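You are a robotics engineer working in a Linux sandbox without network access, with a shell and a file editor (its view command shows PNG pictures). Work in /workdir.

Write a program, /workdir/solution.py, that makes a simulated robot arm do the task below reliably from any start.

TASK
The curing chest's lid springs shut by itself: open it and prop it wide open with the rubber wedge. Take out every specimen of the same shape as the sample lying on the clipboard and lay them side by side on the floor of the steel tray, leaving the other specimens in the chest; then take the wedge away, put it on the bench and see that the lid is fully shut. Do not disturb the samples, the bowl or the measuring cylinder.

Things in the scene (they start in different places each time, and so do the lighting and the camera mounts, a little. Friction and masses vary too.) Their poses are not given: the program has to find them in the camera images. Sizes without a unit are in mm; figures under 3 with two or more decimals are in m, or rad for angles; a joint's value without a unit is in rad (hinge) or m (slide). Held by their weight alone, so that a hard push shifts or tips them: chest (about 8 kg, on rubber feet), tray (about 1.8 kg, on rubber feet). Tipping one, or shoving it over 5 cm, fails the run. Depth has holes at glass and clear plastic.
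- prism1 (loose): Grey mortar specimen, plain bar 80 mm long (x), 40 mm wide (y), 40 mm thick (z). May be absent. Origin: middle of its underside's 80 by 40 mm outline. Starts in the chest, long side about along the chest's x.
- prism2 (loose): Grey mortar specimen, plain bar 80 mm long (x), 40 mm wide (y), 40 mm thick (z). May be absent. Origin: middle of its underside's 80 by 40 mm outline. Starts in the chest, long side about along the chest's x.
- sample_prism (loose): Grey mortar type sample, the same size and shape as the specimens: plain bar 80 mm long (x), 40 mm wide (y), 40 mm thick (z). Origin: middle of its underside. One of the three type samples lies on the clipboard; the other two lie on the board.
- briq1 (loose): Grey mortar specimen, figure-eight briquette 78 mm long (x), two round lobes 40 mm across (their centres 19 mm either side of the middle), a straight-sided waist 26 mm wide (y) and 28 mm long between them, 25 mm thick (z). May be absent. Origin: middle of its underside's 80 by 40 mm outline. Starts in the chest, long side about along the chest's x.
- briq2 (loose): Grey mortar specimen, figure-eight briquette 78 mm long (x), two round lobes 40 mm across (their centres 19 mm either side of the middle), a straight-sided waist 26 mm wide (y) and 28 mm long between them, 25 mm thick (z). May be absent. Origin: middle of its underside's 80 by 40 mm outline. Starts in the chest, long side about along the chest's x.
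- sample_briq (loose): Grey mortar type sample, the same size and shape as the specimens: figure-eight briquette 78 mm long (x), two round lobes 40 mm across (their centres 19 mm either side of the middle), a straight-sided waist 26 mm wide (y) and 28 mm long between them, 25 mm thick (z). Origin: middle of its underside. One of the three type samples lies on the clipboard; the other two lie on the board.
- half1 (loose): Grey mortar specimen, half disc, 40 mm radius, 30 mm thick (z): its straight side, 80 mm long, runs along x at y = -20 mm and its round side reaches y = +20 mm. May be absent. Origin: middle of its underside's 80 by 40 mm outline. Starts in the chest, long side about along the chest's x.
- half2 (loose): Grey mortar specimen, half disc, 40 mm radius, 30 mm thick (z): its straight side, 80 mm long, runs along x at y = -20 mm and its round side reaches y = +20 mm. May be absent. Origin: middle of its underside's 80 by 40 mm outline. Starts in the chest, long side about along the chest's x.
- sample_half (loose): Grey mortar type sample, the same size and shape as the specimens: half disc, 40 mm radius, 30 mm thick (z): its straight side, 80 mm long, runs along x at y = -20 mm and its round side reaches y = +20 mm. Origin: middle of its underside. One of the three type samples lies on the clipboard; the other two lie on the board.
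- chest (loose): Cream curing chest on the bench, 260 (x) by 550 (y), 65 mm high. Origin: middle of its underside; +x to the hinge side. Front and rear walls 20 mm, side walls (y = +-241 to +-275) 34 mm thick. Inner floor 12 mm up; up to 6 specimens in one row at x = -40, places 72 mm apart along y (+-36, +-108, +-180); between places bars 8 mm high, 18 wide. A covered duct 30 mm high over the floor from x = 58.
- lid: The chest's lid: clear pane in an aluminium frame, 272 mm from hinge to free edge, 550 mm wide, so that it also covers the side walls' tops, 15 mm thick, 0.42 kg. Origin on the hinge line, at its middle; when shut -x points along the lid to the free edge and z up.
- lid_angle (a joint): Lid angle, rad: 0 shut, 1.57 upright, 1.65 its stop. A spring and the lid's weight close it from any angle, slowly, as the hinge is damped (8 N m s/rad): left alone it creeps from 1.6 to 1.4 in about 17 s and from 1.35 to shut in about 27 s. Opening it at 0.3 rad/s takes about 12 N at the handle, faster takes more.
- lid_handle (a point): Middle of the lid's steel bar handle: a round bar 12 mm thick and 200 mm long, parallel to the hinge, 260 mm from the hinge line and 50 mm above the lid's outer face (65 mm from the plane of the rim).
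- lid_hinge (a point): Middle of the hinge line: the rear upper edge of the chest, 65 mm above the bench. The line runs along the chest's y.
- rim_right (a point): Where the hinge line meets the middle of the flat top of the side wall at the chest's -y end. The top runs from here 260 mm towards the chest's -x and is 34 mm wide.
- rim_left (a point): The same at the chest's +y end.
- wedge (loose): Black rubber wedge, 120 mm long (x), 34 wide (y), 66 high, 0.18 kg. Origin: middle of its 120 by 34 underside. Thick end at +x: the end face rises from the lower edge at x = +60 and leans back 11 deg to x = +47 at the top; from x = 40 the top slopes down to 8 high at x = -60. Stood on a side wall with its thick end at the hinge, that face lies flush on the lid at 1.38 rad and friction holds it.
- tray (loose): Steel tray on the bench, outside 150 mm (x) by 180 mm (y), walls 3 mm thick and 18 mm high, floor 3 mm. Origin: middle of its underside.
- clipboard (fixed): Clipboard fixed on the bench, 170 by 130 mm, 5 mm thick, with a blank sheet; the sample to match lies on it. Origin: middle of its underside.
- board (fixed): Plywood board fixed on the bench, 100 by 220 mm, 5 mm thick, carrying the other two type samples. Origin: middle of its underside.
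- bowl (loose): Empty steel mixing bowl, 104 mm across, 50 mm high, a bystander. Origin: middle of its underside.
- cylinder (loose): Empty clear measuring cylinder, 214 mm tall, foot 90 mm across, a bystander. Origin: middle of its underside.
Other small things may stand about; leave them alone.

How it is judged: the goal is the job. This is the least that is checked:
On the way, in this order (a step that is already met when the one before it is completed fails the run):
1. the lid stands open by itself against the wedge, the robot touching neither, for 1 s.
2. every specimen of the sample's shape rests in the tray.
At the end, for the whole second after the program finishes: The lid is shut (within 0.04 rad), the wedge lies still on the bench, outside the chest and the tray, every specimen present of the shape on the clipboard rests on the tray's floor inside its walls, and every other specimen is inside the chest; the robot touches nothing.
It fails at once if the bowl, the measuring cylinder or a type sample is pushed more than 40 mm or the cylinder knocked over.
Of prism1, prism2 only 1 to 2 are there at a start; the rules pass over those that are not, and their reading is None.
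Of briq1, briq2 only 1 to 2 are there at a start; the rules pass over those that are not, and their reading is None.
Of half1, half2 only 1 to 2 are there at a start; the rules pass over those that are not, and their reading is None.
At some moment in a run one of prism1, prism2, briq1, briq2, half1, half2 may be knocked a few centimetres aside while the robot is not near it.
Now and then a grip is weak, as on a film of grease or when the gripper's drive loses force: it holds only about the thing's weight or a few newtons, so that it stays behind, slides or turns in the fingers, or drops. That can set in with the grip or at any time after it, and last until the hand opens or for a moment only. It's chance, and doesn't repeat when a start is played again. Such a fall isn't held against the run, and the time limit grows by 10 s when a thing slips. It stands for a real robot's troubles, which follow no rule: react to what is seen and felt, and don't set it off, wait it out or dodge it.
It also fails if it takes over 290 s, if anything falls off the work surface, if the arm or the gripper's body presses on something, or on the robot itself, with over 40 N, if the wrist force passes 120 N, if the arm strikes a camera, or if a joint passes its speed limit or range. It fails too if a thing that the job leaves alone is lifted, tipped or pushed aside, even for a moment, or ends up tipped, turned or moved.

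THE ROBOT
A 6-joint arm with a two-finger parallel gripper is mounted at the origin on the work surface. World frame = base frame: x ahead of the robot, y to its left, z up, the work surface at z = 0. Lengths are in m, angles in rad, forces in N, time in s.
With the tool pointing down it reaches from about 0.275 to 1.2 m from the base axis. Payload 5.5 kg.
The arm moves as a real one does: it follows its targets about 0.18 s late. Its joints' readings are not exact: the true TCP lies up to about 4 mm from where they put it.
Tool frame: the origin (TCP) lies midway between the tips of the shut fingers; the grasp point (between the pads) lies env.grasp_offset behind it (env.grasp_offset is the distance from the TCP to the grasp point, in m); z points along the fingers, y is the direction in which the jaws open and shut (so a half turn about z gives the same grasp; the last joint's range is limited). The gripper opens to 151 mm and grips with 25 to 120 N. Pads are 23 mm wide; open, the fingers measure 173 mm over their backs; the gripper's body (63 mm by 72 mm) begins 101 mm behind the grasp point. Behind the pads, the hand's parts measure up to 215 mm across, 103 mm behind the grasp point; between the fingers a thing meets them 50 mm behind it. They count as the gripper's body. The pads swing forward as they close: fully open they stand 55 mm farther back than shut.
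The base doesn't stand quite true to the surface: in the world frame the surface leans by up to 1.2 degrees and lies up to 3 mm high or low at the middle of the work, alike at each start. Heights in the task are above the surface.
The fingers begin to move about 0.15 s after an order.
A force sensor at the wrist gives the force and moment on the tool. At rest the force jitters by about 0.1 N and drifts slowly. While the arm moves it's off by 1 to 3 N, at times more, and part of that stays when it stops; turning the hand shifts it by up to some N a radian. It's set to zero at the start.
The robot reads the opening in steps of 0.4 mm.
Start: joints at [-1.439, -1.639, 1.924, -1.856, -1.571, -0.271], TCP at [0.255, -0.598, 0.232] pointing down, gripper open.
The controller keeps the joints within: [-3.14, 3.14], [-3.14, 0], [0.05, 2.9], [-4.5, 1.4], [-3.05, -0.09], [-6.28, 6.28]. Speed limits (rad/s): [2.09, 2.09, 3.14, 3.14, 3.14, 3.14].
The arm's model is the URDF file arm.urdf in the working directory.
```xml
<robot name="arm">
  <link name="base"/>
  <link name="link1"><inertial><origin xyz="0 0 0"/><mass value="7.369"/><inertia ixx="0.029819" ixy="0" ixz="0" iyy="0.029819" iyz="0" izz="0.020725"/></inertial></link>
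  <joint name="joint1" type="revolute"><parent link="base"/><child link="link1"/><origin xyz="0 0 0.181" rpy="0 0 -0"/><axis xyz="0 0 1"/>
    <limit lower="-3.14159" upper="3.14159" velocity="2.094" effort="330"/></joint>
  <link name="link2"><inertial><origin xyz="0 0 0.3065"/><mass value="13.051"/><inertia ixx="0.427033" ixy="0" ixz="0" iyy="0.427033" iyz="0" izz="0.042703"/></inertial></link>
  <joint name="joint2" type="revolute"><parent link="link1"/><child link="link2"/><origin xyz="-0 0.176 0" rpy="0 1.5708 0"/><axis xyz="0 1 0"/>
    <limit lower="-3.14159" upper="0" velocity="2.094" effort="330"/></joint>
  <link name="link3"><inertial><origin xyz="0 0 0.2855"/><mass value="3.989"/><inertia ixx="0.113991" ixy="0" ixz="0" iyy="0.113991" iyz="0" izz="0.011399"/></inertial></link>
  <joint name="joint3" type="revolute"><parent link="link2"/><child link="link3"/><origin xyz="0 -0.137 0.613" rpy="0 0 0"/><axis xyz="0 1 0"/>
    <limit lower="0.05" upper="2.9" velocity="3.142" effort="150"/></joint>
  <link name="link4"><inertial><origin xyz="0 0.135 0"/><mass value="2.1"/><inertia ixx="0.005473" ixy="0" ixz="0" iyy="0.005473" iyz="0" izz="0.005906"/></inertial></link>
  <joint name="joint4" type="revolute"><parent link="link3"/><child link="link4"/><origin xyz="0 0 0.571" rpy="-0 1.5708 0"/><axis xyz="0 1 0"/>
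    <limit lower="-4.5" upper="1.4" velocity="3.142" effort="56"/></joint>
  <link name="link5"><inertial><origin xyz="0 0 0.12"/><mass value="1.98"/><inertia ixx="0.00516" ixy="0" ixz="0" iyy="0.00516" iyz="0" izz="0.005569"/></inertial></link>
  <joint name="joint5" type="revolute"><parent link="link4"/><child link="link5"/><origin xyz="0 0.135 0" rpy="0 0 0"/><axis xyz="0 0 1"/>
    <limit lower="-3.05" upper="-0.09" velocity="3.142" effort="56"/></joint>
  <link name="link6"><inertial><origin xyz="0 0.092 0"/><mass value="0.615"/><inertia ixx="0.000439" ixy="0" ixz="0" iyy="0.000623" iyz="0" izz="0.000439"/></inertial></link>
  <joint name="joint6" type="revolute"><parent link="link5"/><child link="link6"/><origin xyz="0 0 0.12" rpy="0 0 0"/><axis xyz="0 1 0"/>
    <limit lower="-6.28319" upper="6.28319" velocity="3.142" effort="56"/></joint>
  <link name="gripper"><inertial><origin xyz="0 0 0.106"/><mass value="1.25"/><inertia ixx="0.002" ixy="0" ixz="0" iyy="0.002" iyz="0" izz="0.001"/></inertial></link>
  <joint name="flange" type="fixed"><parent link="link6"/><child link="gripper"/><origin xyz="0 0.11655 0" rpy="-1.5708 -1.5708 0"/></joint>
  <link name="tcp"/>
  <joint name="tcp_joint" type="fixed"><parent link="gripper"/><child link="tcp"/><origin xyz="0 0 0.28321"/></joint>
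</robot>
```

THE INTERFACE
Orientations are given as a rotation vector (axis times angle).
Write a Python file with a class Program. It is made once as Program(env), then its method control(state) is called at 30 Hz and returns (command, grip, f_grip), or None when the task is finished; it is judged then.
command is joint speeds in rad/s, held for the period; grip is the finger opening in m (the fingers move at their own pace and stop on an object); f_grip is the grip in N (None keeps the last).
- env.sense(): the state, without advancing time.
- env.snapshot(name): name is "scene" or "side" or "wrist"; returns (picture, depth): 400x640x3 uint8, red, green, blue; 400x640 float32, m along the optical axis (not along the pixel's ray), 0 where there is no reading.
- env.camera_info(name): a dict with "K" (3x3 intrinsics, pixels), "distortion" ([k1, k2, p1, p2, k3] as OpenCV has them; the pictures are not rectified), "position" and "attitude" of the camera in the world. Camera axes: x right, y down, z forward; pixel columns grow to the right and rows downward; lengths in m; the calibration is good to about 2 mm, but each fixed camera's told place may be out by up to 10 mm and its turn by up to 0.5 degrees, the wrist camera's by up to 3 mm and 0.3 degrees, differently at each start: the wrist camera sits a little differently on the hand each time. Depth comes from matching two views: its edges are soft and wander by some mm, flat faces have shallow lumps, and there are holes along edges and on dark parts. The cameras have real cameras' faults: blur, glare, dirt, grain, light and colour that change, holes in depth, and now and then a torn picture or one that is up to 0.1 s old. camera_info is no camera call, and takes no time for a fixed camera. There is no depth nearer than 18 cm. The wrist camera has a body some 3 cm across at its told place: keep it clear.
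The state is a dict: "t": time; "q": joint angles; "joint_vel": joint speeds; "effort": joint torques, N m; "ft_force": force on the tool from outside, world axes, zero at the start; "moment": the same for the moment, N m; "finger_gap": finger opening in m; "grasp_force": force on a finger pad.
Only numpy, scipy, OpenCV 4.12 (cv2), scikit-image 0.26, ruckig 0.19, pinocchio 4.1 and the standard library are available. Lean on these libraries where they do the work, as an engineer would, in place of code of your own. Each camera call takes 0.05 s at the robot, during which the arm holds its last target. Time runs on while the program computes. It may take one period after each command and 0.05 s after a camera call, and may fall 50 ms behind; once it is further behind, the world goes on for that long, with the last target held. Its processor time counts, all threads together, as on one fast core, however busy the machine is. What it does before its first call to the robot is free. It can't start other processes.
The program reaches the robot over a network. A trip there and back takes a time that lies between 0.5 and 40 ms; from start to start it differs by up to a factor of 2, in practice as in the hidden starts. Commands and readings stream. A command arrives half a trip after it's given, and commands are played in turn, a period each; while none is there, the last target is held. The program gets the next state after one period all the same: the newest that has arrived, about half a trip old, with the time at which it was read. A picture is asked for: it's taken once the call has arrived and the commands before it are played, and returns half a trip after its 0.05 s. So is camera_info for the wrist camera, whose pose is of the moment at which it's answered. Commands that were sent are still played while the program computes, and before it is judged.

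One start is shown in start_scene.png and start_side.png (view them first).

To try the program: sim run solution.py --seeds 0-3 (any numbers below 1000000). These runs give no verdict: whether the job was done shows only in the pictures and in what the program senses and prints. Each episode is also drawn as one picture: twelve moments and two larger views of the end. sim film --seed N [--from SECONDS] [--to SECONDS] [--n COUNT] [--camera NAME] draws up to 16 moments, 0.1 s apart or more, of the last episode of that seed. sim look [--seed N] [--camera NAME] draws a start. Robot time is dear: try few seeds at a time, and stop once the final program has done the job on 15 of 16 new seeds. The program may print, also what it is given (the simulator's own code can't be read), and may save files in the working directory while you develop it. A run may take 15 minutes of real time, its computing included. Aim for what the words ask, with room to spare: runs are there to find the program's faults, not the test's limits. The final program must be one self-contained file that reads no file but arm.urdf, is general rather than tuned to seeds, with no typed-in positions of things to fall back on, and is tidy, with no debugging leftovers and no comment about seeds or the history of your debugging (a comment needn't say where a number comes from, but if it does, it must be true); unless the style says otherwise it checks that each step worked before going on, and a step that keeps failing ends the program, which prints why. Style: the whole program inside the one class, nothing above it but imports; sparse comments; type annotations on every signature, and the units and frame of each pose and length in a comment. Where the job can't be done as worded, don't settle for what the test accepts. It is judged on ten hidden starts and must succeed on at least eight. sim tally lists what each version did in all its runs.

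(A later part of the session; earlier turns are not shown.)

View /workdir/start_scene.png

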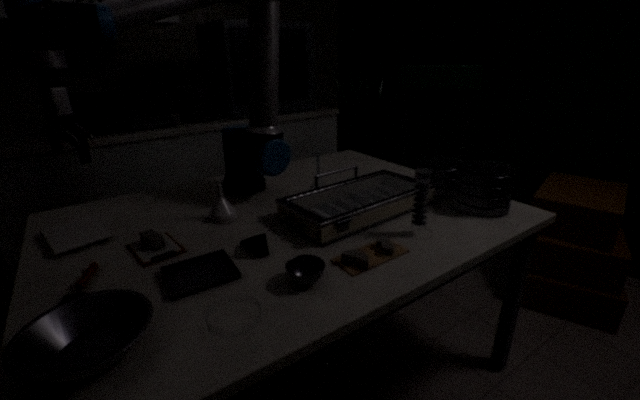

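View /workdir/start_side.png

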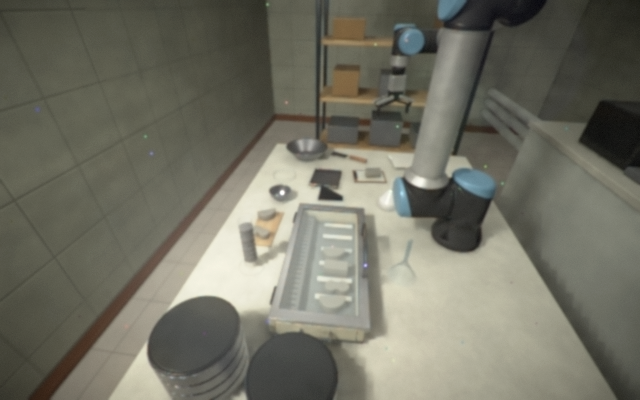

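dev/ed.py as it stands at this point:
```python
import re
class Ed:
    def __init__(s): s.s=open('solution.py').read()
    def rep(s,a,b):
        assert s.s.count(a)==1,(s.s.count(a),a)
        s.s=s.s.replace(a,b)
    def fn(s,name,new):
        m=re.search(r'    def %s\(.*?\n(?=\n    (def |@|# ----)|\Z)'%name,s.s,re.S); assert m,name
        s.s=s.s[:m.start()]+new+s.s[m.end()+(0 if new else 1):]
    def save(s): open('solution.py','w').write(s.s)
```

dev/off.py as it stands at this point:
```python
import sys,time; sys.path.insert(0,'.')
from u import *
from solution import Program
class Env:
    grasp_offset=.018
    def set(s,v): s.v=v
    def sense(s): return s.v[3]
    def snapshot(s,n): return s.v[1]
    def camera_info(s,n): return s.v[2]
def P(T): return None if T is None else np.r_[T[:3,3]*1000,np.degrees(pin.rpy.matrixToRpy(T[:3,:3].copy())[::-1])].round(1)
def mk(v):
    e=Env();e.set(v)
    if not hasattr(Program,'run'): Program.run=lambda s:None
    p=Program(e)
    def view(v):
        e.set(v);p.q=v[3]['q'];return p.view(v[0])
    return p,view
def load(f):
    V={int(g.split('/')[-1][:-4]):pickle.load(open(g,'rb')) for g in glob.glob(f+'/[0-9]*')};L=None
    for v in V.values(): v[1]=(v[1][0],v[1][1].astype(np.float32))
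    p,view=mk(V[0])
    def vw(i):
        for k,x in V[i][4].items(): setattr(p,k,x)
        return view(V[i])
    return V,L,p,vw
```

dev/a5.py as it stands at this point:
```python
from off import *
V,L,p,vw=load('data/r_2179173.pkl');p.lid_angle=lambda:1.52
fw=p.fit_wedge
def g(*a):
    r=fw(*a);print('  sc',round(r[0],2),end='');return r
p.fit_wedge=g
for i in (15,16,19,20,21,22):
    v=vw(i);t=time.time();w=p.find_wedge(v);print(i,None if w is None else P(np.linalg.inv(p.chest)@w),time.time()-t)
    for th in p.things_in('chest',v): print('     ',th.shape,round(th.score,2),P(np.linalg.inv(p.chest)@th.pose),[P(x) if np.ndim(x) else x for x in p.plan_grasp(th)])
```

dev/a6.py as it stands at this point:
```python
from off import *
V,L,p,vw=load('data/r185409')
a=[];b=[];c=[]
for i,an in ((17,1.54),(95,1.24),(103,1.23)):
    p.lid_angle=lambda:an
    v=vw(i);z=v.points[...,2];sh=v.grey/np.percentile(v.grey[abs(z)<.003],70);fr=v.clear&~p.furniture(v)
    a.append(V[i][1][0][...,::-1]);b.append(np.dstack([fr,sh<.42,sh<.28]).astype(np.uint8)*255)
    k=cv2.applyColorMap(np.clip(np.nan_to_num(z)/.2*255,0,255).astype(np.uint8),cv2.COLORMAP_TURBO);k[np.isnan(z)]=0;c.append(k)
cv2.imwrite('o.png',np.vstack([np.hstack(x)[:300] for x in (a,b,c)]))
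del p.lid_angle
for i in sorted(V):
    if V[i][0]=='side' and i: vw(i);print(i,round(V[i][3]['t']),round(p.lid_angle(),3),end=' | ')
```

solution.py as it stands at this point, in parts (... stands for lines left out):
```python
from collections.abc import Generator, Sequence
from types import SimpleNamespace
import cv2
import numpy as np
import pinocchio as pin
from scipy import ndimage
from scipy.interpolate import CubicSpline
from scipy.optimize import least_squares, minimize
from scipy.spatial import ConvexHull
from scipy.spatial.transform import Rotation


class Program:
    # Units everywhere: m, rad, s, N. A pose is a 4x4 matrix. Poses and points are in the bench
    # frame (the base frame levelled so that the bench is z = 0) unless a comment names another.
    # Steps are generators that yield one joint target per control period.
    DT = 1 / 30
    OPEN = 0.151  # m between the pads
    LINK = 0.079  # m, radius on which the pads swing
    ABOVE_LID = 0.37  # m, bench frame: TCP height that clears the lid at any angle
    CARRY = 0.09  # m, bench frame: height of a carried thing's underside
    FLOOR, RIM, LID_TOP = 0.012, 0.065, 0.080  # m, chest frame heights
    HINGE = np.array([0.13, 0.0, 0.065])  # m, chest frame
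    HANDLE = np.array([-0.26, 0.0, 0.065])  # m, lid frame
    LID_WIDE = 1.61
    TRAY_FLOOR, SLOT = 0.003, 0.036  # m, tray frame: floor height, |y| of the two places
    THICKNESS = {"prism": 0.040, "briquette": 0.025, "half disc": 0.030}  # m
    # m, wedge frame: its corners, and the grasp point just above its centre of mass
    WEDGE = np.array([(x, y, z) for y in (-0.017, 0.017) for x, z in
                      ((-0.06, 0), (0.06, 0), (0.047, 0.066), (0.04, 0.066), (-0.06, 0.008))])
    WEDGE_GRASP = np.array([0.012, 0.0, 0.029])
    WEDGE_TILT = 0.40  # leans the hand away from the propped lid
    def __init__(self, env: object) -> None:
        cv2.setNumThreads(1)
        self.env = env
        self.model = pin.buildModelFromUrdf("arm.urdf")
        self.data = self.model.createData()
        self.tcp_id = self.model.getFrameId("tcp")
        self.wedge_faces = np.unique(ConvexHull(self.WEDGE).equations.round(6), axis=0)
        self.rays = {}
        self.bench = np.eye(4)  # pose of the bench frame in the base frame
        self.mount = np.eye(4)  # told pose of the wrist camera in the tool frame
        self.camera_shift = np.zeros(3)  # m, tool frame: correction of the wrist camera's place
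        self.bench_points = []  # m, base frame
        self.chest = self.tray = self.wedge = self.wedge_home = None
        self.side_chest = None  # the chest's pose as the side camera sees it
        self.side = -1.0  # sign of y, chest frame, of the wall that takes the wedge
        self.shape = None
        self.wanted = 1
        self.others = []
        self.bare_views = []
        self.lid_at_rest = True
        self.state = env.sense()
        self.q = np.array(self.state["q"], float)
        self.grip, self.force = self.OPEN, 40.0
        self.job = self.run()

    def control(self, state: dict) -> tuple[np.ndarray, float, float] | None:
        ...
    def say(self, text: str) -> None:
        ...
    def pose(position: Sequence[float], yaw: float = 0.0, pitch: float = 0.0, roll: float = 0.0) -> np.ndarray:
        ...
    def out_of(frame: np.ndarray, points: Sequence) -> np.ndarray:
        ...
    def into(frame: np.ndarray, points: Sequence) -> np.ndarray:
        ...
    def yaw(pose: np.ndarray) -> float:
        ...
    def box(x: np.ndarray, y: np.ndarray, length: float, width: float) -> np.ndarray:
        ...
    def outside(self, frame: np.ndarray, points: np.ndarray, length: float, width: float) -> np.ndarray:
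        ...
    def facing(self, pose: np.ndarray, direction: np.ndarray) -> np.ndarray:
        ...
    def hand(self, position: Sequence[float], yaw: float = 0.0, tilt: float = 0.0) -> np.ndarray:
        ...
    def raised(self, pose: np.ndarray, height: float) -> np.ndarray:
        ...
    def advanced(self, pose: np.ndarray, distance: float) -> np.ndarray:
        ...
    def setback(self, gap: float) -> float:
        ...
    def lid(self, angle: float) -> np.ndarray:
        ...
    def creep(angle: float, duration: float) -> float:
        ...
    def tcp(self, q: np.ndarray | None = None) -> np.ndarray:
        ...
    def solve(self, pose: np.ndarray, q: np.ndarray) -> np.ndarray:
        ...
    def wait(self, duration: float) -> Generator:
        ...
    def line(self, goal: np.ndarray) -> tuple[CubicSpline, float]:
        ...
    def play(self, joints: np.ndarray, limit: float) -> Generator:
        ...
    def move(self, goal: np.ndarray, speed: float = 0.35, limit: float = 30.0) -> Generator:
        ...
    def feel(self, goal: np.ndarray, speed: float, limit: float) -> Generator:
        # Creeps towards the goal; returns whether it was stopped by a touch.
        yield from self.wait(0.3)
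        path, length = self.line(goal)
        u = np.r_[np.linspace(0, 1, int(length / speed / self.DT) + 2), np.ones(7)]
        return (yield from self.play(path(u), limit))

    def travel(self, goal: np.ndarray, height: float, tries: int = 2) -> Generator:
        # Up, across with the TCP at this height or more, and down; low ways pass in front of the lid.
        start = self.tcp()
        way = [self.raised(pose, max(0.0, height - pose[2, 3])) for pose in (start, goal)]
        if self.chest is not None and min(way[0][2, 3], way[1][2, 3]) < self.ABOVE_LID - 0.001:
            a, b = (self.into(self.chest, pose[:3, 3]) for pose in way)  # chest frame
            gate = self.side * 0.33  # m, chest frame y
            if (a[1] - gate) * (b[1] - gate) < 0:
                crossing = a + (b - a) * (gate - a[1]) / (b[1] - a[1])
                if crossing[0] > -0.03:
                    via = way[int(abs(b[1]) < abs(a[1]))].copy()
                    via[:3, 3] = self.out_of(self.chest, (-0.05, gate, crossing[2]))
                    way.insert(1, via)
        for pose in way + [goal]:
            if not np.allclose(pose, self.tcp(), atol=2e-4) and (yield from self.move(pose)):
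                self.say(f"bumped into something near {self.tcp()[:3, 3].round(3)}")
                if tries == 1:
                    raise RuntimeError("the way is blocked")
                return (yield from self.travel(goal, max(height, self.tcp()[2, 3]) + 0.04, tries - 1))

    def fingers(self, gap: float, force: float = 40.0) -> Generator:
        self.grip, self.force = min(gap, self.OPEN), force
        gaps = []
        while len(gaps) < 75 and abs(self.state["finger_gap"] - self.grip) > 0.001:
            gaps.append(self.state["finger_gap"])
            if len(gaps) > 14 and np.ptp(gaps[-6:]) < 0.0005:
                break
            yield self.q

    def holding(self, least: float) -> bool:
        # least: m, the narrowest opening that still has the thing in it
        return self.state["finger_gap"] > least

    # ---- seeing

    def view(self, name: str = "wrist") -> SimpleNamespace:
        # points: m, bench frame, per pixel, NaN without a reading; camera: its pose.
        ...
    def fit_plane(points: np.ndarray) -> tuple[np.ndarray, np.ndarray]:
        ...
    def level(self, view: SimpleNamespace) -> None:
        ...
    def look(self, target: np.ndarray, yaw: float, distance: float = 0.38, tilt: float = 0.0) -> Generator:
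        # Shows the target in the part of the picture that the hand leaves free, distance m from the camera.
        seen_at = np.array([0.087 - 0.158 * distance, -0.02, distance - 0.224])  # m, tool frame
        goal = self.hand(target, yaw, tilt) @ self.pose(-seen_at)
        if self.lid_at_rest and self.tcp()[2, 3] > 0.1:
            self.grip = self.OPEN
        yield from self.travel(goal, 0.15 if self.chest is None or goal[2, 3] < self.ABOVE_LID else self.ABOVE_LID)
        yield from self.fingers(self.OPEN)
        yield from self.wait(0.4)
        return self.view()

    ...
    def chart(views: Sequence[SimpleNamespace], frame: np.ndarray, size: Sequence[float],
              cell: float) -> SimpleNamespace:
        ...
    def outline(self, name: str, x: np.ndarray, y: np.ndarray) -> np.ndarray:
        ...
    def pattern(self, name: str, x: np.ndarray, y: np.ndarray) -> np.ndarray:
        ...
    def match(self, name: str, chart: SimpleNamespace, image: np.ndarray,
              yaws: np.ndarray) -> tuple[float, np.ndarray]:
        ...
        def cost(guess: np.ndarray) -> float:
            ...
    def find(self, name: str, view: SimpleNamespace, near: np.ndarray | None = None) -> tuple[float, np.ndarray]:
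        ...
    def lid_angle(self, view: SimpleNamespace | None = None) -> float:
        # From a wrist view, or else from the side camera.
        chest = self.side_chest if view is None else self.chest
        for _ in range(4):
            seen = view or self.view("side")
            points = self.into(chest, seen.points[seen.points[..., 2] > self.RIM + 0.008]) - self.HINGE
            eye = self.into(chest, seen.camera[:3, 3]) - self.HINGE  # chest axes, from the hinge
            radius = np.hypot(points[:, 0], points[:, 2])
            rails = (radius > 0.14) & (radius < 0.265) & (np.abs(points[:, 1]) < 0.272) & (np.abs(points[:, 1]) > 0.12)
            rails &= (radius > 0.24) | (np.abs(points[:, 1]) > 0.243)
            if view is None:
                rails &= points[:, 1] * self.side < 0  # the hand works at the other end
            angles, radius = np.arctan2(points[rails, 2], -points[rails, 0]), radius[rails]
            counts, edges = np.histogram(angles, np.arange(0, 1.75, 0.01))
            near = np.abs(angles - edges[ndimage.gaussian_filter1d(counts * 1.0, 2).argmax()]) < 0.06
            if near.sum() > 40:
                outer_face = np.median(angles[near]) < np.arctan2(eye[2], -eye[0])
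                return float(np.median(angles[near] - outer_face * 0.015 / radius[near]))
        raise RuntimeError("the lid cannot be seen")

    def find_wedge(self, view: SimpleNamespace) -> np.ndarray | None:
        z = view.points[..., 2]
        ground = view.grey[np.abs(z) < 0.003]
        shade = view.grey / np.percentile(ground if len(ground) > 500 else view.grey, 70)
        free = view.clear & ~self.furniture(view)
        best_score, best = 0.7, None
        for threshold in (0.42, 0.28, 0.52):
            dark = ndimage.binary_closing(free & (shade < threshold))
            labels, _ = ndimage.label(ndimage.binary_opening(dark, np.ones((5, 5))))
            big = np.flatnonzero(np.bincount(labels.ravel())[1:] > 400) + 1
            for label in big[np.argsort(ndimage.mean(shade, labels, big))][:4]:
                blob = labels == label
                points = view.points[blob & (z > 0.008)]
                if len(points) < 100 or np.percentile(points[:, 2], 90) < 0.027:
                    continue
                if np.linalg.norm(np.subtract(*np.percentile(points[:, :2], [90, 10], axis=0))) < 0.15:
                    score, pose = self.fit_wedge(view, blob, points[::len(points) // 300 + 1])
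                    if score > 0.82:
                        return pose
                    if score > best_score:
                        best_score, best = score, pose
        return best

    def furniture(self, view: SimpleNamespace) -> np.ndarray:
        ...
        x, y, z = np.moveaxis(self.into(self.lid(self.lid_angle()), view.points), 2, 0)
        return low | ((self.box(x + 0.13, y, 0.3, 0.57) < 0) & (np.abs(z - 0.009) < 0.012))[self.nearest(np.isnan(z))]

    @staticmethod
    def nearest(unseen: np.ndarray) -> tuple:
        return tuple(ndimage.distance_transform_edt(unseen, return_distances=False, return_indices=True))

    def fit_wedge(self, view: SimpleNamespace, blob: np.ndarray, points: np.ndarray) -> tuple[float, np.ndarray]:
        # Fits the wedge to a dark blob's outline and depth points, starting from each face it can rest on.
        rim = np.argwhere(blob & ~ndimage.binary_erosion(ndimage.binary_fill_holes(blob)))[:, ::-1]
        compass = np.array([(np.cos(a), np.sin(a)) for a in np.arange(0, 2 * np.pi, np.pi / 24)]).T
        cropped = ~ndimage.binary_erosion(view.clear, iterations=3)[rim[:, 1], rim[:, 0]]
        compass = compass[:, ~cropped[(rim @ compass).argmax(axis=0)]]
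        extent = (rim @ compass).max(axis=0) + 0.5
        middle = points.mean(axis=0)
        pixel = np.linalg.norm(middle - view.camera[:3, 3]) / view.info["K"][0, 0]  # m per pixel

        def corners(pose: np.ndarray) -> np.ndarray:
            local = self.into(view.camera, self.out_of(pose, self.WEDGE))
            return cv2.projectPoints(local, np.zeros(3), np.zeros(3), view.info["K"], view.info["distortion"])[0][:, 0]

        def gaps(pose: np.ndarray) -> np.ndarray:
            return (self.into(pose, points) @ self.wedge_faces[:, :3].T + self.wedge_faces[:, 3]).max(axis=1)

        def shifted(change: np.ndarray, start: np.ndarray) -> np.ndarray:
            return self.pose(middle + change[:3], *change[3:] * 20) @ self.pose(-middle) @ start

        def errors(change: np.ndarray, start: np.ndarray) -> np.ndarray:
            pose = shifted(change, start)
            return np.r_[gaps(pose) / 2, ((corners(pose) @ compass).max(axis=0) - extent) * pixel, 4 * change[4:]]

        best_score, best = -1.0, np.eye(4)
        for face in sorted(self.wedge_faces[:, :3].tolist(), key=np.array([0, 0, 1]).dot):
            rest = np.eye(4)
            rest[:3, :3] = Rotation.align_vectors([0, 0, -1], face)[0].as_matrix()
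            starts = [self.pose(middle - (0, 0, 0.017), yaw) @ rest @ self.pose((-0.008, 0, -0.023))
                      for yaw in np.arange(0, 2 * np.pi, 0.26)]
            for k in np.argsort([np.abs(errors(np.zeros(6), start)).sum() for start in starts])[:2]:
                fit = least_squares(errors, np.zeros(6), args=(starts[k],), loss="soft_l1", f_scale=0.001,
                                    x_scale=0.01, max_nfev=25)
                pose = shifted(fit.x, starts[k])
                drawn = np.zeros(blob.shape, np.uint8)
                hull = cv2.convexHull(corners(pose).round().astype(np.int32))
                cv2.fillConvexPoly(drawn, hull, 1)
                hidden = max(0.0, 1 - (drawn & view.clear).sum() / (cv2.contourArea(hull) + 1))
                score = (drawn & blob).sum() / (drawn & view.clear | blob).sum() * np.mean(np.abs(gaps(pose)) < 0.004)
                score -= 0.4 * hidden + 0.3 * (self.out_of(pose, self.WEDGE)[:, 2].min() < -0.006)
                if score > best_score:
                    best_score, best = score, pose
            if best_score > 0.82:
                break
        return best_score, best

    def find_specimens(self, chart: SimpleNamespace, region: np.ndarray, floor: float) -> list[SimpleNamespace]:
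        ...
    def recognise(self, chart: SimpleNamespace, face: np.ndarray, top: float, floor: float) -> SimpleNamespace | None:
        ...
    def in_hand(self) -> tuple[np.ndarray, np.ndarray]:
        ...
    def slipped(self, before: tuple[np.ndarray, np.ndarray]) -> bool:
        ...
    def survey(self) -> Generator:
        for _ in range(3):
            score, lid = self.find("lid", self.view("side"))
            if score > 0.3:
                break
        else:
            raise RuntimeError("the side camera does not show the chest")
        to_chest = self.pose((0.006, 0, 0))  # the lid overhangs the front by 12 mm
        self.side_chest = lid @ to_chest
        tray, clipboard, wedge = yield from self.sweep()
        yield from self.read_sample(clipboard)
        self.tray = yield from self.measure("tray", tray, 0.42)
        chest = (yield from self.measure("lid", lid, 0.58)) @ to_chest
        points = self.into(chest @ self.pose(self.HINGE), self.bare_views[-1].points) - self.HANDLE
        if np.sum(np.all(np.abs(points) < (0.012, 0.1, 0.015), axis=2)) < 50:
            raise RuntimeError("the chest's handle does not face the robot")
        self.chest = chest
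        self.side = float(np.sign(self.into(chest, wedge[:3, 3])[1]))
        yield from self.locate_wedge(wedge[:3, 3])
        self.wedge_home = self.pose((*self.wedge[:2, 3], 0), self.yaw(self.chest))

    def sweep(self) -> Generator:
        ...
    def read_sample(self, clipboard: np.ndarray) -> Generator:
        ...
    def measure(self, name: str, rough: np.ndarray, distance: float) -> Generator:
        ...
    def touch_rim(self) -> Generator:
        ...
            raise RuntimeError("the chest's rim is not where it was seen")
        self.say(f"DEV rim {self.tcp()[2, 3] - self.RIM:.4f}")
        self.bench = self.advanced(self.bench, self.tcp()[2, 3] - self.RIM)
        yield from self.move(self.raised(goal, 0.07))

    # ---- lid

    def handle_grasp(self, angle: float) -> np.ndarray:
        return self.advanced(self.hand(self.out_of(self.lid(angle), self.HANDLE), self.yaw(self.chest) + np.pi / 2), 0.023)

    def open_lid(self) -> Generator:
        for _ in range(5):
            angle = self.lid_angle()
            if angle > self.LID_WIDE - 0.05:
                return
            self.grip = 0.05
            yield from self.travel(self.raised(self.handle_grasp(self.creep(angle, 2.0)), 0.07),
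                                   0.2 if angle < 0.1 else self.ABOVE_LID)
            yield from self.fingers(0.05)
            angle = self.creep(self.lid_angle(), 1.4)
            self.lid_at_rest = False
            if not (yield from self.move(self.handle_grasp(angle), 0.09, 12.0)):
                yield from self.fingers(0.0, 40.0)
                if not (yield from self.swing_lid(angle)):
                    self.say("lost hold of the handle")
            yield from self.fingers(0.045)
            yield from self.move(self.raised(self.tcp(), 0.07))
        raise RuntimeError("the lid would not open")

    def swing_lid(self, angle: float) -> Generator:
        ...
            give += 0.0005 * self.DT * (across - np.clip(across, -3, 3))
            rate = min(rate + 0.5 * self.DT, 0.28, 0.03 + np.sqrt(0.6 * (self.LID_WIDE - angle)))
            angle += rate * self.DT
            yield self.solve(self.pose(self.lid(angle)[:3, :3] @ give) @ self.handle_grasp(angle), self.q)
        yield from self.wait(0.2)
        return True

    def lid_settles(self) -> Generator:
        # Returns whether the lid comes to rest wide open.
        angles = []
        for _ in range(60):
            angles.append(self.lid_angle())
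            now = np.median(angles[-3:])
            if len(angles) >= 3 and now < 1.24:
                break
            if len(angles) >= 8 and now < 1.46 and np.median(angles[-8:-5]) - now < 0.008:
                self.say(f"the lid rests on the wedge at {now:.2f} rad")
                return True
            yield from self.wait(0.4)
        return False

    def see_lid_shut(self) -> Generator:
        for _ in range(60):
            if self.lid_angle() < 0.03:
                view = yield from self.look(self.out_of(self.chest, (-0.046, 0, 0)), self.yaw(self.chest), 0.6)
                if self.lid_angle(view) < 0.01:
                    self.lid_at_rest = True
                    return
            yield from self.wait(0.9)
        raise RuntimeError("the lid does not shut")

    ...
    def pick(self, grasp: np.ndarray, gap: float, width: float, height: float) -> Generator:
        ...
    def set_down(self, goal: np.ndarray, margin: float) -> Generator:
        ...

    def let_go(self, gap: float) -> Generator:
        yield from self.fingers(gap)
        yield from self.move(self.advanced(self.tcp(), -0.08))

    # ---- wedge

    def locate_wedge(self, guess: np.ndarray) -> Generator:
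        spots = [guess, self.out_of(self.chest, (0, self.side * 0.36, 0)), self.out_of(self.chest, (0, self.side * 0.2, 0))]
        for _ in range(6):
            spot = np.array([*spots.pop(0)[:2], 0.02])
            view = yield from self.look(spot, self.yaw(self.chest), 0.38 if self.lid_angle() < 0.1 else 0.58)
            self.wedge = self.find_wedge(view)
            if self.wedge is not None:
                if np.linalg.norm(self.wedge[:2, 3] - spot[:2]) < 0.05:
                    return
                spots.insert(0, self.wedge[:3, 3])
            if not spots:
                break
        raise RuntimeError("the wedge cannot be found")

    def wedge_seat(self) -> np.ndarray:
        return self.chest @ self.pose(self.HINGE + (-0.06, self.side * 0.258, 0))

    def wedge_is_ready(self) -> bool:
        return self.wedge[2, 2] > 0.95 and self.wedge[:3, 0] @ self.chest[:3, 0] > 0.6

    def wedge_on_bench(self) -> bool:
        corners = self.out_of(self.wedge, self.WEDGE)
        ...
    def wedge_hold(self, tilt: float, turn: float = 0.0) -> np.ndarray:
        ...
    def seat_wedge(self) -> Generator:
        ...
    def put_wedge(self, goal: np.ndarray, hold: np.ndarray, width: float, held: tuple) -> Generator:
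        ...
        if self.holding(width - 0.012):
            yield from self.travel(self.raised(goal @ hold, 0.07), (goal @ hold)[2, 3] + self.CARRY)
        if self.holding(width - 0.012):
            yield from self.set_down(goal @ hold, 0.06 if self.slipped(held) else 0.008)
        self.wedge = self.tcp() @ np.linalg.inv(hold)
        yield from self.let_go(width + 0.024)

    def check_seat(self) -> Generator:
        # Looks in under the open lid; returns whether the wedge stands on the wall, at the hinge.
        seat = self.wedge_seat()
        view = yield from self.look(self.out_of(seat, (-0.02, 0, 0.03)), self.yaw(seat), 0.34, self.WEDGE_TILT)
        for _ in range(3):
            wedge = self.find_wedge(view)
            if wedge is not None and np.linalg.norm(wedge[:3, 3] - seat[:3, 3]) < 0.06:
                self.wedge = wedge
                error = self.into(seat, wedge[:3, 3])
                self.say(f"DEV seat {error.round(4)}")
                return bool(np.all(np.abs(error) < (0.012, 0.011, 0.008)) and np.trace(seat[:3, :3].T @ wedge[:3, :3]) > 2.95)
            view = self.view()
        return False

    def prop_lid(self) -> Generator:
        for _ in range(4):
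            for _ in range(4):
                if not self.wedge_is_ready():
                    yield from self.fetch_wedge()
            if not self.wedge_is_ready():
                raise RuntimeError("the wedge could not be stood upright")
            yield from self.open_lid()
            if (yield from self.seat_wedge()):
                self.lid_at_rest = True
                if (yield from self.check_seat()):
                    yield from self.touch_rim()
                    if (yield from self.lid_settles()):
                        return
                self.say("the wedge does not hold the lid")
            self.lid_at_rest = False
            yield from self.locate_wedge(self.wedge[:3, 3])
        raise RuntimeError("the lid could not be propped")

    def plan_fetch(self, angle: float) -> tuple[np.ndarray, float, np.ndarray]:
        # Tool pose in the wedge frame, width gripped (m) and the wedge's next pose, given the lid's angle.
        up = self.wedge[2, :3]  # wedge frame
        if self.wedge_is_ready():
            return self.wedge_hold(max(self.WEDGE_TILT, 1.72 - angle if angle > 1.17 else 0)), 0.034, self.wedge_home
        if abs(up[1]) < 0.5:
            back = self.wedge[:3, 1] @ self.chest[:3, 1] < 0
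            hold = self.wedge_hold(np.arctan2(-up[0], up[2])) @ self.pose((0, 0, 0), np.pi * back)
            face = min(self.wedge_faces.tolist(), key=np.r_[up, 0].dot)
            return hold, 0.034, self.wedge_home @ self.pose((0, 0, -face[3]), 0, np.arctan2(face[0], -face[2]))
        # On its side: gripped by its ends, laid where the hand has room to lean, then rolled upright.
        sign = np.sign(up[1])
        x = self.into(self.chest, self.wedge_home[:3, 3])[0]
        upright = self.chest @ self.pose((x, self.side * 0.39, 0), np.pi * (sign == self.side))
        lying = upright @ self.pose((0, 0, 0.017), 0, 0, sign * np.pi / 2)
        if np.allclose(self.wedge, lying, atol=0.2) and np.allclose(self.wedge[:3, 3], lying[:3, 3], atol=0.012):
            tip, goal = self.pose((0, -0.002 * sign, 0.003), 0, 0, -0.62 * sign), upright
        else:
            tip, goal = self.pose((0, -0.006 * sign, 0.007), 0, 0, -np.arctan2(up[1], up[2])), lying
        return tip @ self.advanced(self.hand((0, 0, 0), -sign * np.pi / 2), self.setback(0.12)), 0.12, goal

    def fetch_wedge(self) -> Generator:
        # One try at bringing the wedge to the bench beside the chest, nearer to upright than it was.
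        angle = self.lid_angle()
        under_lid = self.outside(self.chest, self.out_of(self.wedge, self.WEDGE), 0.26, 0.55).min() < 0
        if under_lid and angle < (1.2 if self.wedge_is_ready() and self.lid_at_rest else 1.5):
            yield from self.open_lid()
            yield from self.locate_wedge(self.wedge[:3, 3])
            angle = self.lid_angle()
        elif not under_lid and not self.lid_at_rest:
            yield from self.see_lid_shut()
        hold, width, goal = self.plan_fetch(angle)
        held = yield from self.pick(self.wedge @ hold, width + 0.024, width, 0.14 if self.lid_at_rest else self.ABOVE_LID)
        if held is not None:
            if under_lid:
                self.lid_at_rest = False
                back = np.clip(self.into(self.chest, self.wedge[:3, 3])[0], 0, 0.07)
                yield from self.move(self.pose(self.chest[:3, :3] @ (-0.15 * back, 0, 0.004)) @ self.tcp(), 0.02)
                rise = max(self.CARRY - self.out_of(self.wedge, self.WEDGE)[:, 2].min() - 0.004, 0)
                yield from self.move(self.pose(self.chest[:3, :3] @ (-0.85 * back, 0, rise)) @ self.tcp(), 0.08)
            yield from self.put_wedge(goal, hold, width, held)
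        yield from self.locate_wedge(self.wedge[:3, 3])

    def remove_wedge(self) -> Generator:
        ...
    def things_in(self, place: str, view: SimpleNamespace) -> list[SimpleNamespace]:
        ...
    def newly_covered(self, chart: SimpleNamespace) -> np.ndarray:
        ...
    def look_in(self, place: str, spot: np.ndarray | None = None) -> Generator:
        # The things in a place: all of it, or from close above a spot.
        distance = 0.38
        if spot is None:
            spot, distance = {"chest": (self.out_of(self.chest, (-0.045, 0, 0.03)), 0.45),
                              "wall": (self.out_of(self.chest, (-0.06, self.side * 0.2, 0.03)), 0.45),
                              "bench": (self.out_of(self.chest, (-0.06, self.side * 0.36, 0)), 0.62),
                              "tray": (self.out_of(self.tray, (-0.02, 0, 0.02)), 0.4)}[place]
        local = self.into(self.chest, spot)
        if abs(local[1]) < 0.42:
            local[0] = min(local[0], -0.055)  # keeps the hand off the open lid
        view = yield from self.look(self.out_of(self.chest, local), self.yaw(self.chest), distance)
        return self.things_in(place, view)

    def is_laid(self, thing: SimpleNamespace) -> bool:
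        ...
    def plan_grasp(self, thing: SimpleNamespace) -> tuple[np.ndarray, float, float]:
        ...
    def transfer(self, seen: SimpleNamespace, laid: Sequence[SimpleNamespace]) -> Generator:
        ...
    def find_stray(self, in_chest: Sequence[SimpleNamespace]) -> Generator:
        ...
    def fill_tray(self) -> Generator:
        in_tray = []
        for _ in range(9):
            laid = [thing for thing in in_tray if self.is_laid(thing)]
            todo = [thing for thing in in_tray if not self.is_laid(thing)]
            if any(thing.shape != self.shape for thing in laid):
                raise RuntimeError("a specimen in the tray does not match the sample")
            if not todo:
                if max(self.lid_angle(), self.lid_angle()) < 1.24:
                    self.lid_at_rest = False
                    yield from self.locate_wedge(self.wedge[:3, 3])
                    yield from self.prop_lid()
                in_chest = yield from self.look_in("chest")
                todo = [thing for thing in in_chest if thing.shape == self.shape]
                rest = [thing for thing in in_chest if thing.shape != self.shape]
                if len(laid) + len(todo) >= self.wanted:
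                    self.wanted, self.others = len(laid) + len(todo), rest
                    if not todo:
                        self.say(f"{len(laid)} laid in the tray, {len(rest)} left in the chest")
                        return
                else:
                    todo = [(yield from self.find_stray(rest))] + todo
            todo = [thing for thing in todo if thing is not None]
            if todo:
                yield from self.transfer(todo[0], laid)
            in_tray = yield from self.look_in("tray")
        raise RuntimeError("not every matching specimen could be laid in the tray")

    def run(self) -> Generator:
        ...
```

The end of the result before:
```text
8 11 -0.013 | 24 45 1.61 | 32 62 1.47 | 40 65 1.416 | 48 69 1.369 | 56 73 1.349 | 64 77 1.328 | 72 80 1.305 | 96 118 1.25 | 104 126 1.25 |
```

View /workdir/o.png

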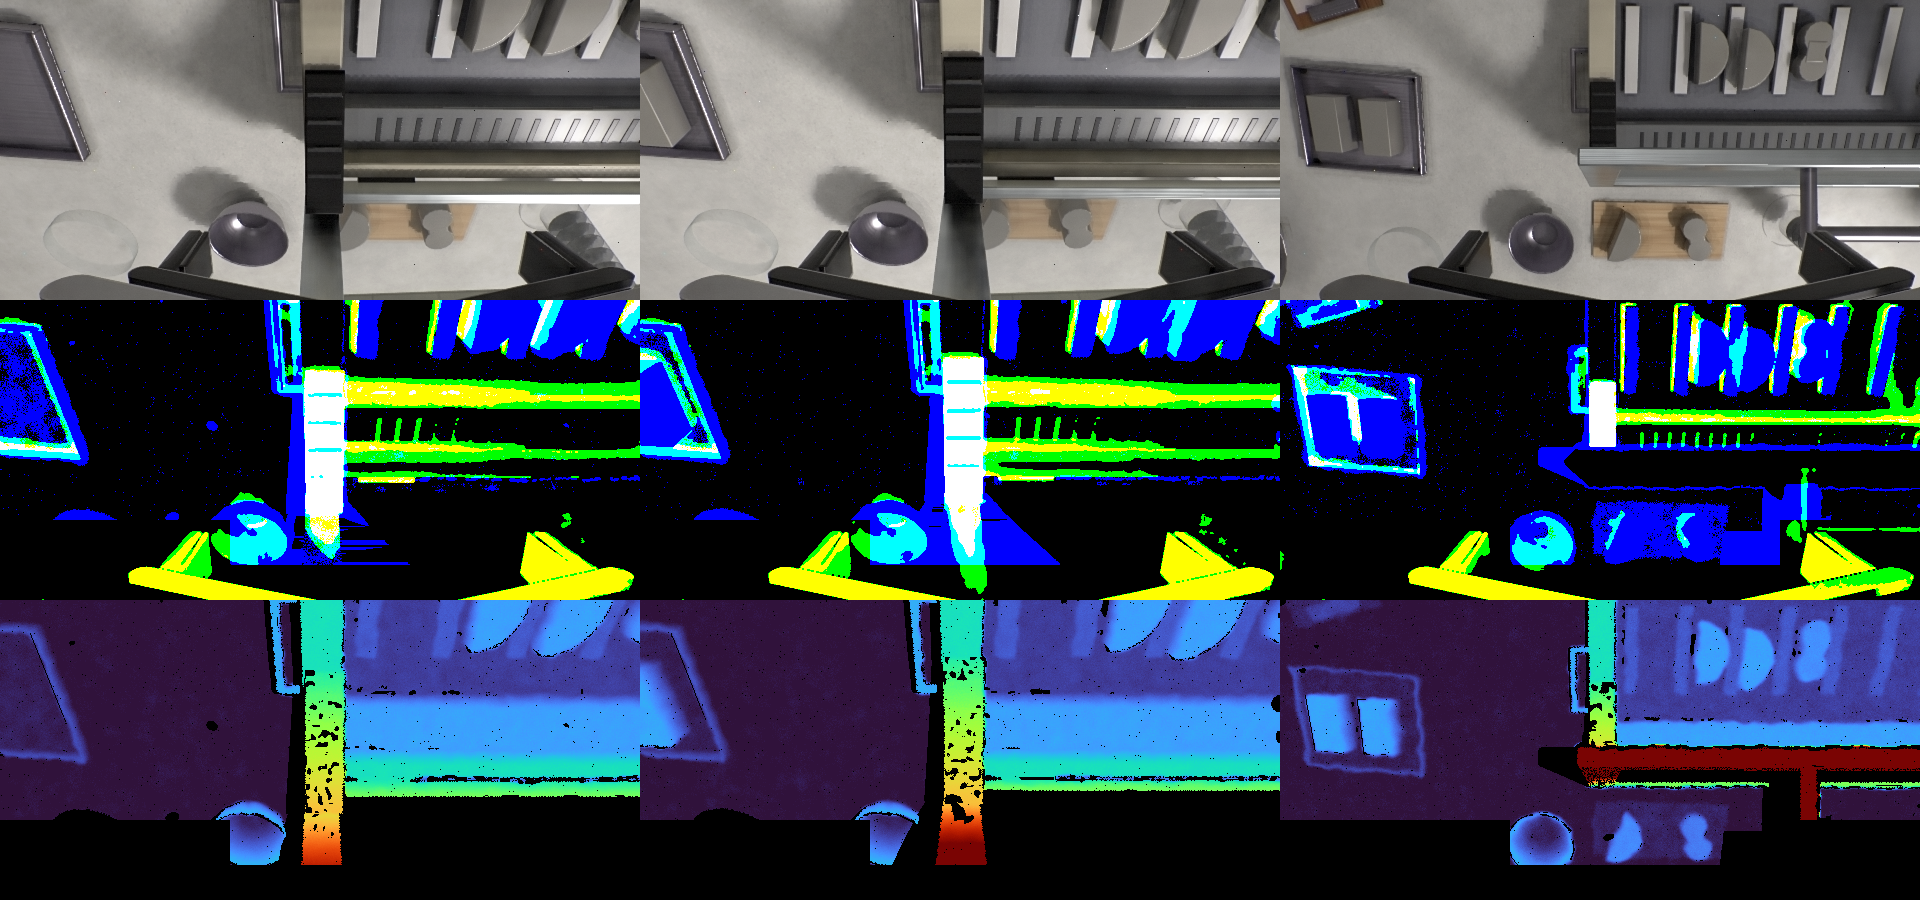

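```bash
cd /workdir; cat > dev/e3.py <<'E'
from ed import *
e=Ed()
e.fn('travel','''    def travel(self, goal: np.ndarray, height: float, tries: int = 2) -> Generator:
        # Up, across with the TCP at this height (m) or more, and down.
        for pose in self.route(self.tcp(), goal, height):
            if not np.allclose(pose, self.tcp(), atol=2e-4) and (yield from self.move(pose)):
                self.say(f"bumped into something near {self.tcp()[:3, 3].round(3)}")
                if tries == 1:
                    raise RuntimeError("the way is blocked")
                return (yield from self.travel(goal, max(height, self.tcp()[2, 3]) + 0.04, tries - 1))

    def route(self, start: np.ndarray, goal: np.ndarray, height: float) -> list[np.ndarray]:
        # Tool poses that lead over an open lid, or in and out in front of it.
        ends = [start, goal]
        if self.angle < 0.1:
            return [self.raised(pose, max(0.0, height - pose[2, 3])) for pose in ends] + [goal]
        front, flank = -0.05, 0.34  # m, chest frame: x clear of the lid, |y| clear of the chest
        near = [abs(self.into(self.chest, pose[:3, 3])[1]) < flank for pose in ends]
        over = [pose[2, 3] > 0.31 or self.into(self.lid(self.angle), pose[:3, 3])[2] > 0 for pose in ends]
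        if np.any(np.logical_and(near, over)) or height >= self.ABOVE_LID:
            height = max(height, self.ABOVE_LID)
            for k in np.flatnonzero(np.greater(near, over)):
                x = self.into(self.chest, ends[k][:3, 3])[0]
                ends[k] = self.pose(min(0.0, front - x) * self.chest[:3, 0]) @ ends[k]
        way = [self.raised(pose, max(0.0, height - pose[2, 3])) for pose in ends]
        if height < self.ABOVE_LID and near[0] != near[1]:
            a, b = (self.into(self.chest, pose[:3, 3]) for pose in way)  # chest frame
            crossing = a + (b - a) * (self.side * flank - a[1]) / (b[1] - a[1])
            if crossing[0] > front + 0.015:
                via = way[int(near[1])].copy()
                via[:3, 3] = self.out_of(self.chest, (front, *crossing[1:]))
                way.insert(1, via)
        return [ends[0], *way, ends[1], goal]
''')
e.rep("        self.lid_at_rest = True\n        self.state","        self.angle = 0.0  # the lid's, when last seen\n        self.propped = False\n        self.state")
e.rep("                return float(np.median(angles[near] - outer_face * 0.015 / radius[near]))","                self.angle = float(np.median(angles[near] - outer_face * 0.015 / radius[near]))\n                return self.angle")
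e.rep("""        if self.lid_at_rest and self.tcp()[2, 3] > 0.1:
            self.grip = self.OPEN
        yield from self.travel(goal, 0.15 if self.chest is None or goal[2, 3] < self.ABOVE_LID else self.ABOVE_LID)
""","""        if self.lid_at_rest() and self.tcp()[2, 3] > 0.12:
            self.grip = self.OPEN
        yield from self.travel(goal, 0.15 if self.lid_at_rest() else self.ABOVE_LID)
""")
e.rep("""    def handle_grasp(""","""    def lid_at_rest(self) -> bool:
        return self.propped or self.angle < 0.1

    def handle_grasp(""")
e.rep("""            yield from self.travel(self.raised(self.handle_grasp(self.creep(angle, 2.0)), 0.07),
                                   0.2 if angle < 0.1 else self.ABOVE_LID)
""","""            yield from self.travel(self.raised(self.handle_grasp(self.creep(angle, 2.0)), 0.07), 0.2)
""")
e.rep("""            self.lid_at_rest = False
            if not (yield from self.move(self.handle""","""            self.propped = False
            if not (yield from self.move(self.handle""")
e.rep("""                    self.lid_at_rest = True
                    return""","                    return")
e.rep("self.lid_at_rest = True","self.propped = True")
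e.s=e.s.replace("self.lid_at_rest = False","self.propped = False")
e.rep("self.wedge_is_ready() and self.lid_at_rest else","self.propped else")
e.rep("not self.lid_at_rest:","not self.lid_at_rest():")
e.rep("0.14 if self.lid_at_rest else","0.14 if self.lid_at_rest() else")
e.rep("LID_WIDE = 1.61","LID_WIDE = 1.59")
e.fn('furniture','''    def furniture(self, view: SimpleNamespace) -> tuple[np.ndarray, np.ndarray]:
        # Pixels on the bench or the chest, and on the lid: shadows and reflections can be as dark as the wedge.
        if self.chest is None:
            return view.points[..., 2] < 0.003, ~view.clear
        x, y, z = np.moveaxis(self.into(self.chest, view.points), 2, 0)
        top = np.select([self.box(x, y, 0.268, 0.558) > 0, self.box(x, y, 0.212, 0.474) > 0, x > 0.052],
                        [0.0, self.RIM, self.FLOOR + 0.03], self.FLOOR)
        low = z < top + 0.003
        x, y, z = np.moveaxis(self.into(self.lid(self.lid_angle()), view.points), 2, 0)
        lid = (self.box(x + 0.13, y, 0.3, 0.57) < 0) & (np.abs(z - 0.007) < 0.017) & ~low
        return low, ndimage.binary_opening(lid[self.nearest(np.isnan(z))])
''')
e.rep("""        free = view.clear & ~self.furniture(view)
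""","""        low, lid = self.furniture(view)
        clear = view.clear & ~lid
""")
e.rep("free & (shade","clear & ~low & (shade")
e.rep("self.fit_wedge(view, blob,","self.fit_wedge(view, clear, blob,")
e.rep("def fit_wedge(self, view: SimpleNamespace, blob: np.ndarray, points","def fit_wedge(self, view: SimpleNamespace, clear: np.ndarray, blob: np.ndarray,\n                  points")
e.rep("binary_erosion(view.clear,","binary_erosion(clear,")
e.s=e.s.replace("drawn & view.clear","drawn & clear")
e.rep("score -= 0.4 * hidden + 0.3 *","score -= 0.4 * hidden + 0.1 * (pose[2, 2] < 0.9 and abs(pose[2, 1]) < 0.5)\n                score -= 0.3 *")
e.fn('check_seat','''    def check_seat(self) -> Generator:
        # Looks in under the open lid; returns whether the wedge's slope is seen on the wall, near the hinge.
        seat = self.wedge_seat()
        for _ in range(2):
            view = yield from self.look(self.out_of(seat, (-0.03, 0, 0.03)), self.yaw(seat), 0.34, self.WEDGE_TILT)
            points = self.into(seat, view.points)
            x, y, z = points[np.all(np.abs(points - (-0.03, 0, 0.037)) < (0.062, 0.04, 0.022), axis=2)].T
            shifts = x + 0.06 - (z - 0.008) / 0.58
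            if len(x) > 500:
                shift = np.median(shifts)
                slope = np.abs(shifts - shift) < 0.005
                halves = [slope & (z < 0.037), slope & (z >= 0.037)]
                if slope.mean() > 0.6 and min(half.sum() for half in halves) > 150:
                    (x0, y0), (x1, y1) = [(x[half].mean(), np.percentile(y[half], [3, 97]).mean()) for half in halves]
                    turn = np.arctan2(y1 - y0, x1 - x0)
                    self.wedge = seat @ self.pose((shift, (y0 + y1) / 2, 0), turn)
                    self.say(f"DEV seat {shift:.4f} {y0:.4f} {y1:.4f} {turn:.3f} {slope.mean():.2f} {len(x)}")
                    return bool(shift > -0.025 and abs(y0 + y1) < 0.02 and abs(turn) < 0.2)
        return False
''')
e.fn('locate_wedge','''    def locate_wedge(self, guess: np.ndarray) -> Generator:
        spots = [guess, self.out_of(self.chest, (0, self.side * 0.4, 0)), self.out_of(self.chest, (0, self.side * 0.2, 0))]
        for _ in range(6):
            spot = np.array([*spots.pop(0)[:2], 0.02])
            if self.lid_angle() < 0.1:
                view = yield from self.look(spot, self.yaw(self.chest))
            else:
                view = yield from self.look(self.before_lid(spot), self.yaw(self.chest), 0.58)
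            self.wedge = self.find_wedge(view)
            if self.wedge is not None:
                if np.linalg.norm(self.wedge[:2, 3] - spot[:2]) < 0.05:
                    return
                spots.insert(0, self.wedge[:3, 3])
            if not spots:
                break
        raise RuntimeError("the wedge cannot be found")
''')
e.rep("""    def lid_at_rest(""","""    def before_lid(self, spot: np.ndarray) -> np.ndarray:
        # The spot, moved forward if the open lid would be in the way of a look from above.
        x, y, z = self.into(self.chest, spot)
        return self.out_of(self.chest, (min(x, -0.035) if abs(y) < 0.42 else x, y, z))

    def lid_at_rest(""")
e.rep("""        local = self.into(self.chest, spot)
        if abs(local[1]) < 0.42:
            local[0] = min(local[0], -0.055)  # keeps the hand off the open lid
        view = yield from self.look(self.out_of(self.chest, local), self.yaw(self.chest), distance)
""","""        view = yield from self.look(self.before_lid(spot), self.yaw(self.chest), distance, 0.12)
""")
e.fn('lid_settles','''    def lid_settles(self) -> Generator:
        # Returns whether the lid comes to rest wide open; the rubber gives way a little at first.
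        times, angles = [], []
        for _ in range(70):
            times.append(self.state["t"])
            angles.append(self.lid_angle())
            if len(angles) >= 6:
                now = np.median(angles[-3:])
                rate = -theilslopes(angles[-6:], times[-6:])[0]
                if now < 1.45 and rate < (0.0012 if now > self.LID_LOW + 0.04 else 0.01):
                    self.say(f"the lid rests on the wedge at {now:.2f} rad")
                    return bool(now > self.LID_LOW)
                if now < self.LID_LOW:
                    break
            yield from self.wait(0.9)
        return False
''')
e.rep("from scipy.spatial.transform import Rotation\n","from scipy.spatial.transform import Rotation\nfrom scipy.stats import theilslopes\n")
e.rep("    LID_WIDE = 1.59\n","    LID_WIDE, LID_LOW = 1.59, 1.17  # rad: opened this far; the hand fits under it down to this\n")
e.rep("self.lid_angle()) < 1.24:","self.lid_angle()) < self.LID_LOW:")
e.rep("if angle > 1.17 else","if angle > self.LID_LOW else")
e.save()
E
python3 dev/e3.py; cat > dev/a5.py <<'E'
from off import *
V,L,p,vw=load('data/r185409')
fw=p.fit_wedge
def g(*a):
    r=fw(*a);print('  sc',round(r[0],2),end='');return r
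p.fit_wedge=g
for i,an in ((9,0),(17,1.54),(20,1.5),(28,1.54),(95,1.25),(97,1.25),(103,1.25),(106,1.25),(109,1.25)):
    p.lid_angle=lambda:an
    v=vw(i);t=time.time();w=p.find_wedge(v);print(' #',i,None if w is None else P(np.linalg.inv(p.chest)@w),time.time()-t)
    def look(*a):
        return v
        yield
    p.look=look;list(p.check_seat())
E
python3 dev/a5.py
```

```text
  sc 0.95 # 9 [ -67.3 -419.5   -0.2   -2.3   -0.1   -0. ] 0.1475076675415039
  sc 0.76  sc 0.1  sc -0.07  sc 0.08  sc 0.48  sc 0.76  sc 0.51  sc 0.23  sc -0.04  sc 0.46 # 17 [ 143.3 -260.5   84.1  177.7  -70.7  179.8] 6.479696989059448
  0.0 s  DEV seat -0.0032 0.0001 0.0002 0.001 0.95 3360
  sc 0.88 # 20 [  67.3 -258.8   64.7    1.2   -0.1   -0.1] 0.20313191413879395
  0.0 s  DEV seat -0.0025 -0.0006 -0.0018 -0.033 0.93 1367
  sc 0.76  sc 0.02  sc 0.01  sc 0.87 # 28 [  68.8 -258.3   66.    -2.4    0.    -0. ] 2.8172948360443115
  0.0 s  DEV seat -0.0033 0.0007 -0.0002 -0.023 0.95 3203
  sc 0.84 # 95 [  56.3 -258.9   65.     1.7    0.1    0. ] 0.2147371768951416
  0.0 s  DEV seat -0.0139 -0.0004 -0.0007 -0.009 0.96 3630
  sc 0.87 # 97 [  56.6 -258.3   65.3    1.    -0.    -0. ] 0.20510244369506836
  0.0 s  DEV seat -0.0140 -0.0007 -0.0008 -0.002 0.95 3558
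  sc 0.53  sc 0.41  sc 0.67  sc 0.34  sc -0.16  sc 0.35 # 103 None 3.9844961166381836
  0.0 s  DEV seat -0.0136 -0.0015 -0.0021 -0.019 0.91 1089
  sc 0.9 # 106 [  57.6 -258.8   65.9   -0.1   -0.1   -0. ] 0.13084793090820312
  0.0 s  DEV seat -0.0134 -0.0018 -0.0016 0.006 0.82 1635
  sc 0.78  sc 0.36  sc 0.83 # 109 [  58.7 -259.1   66.1    0.4   -0.2   -0.1] 1.3904142379760742
  0.0 s  DEV seat -0.0129 -0.0018 -0.0011 0.020 0.92 1217
```

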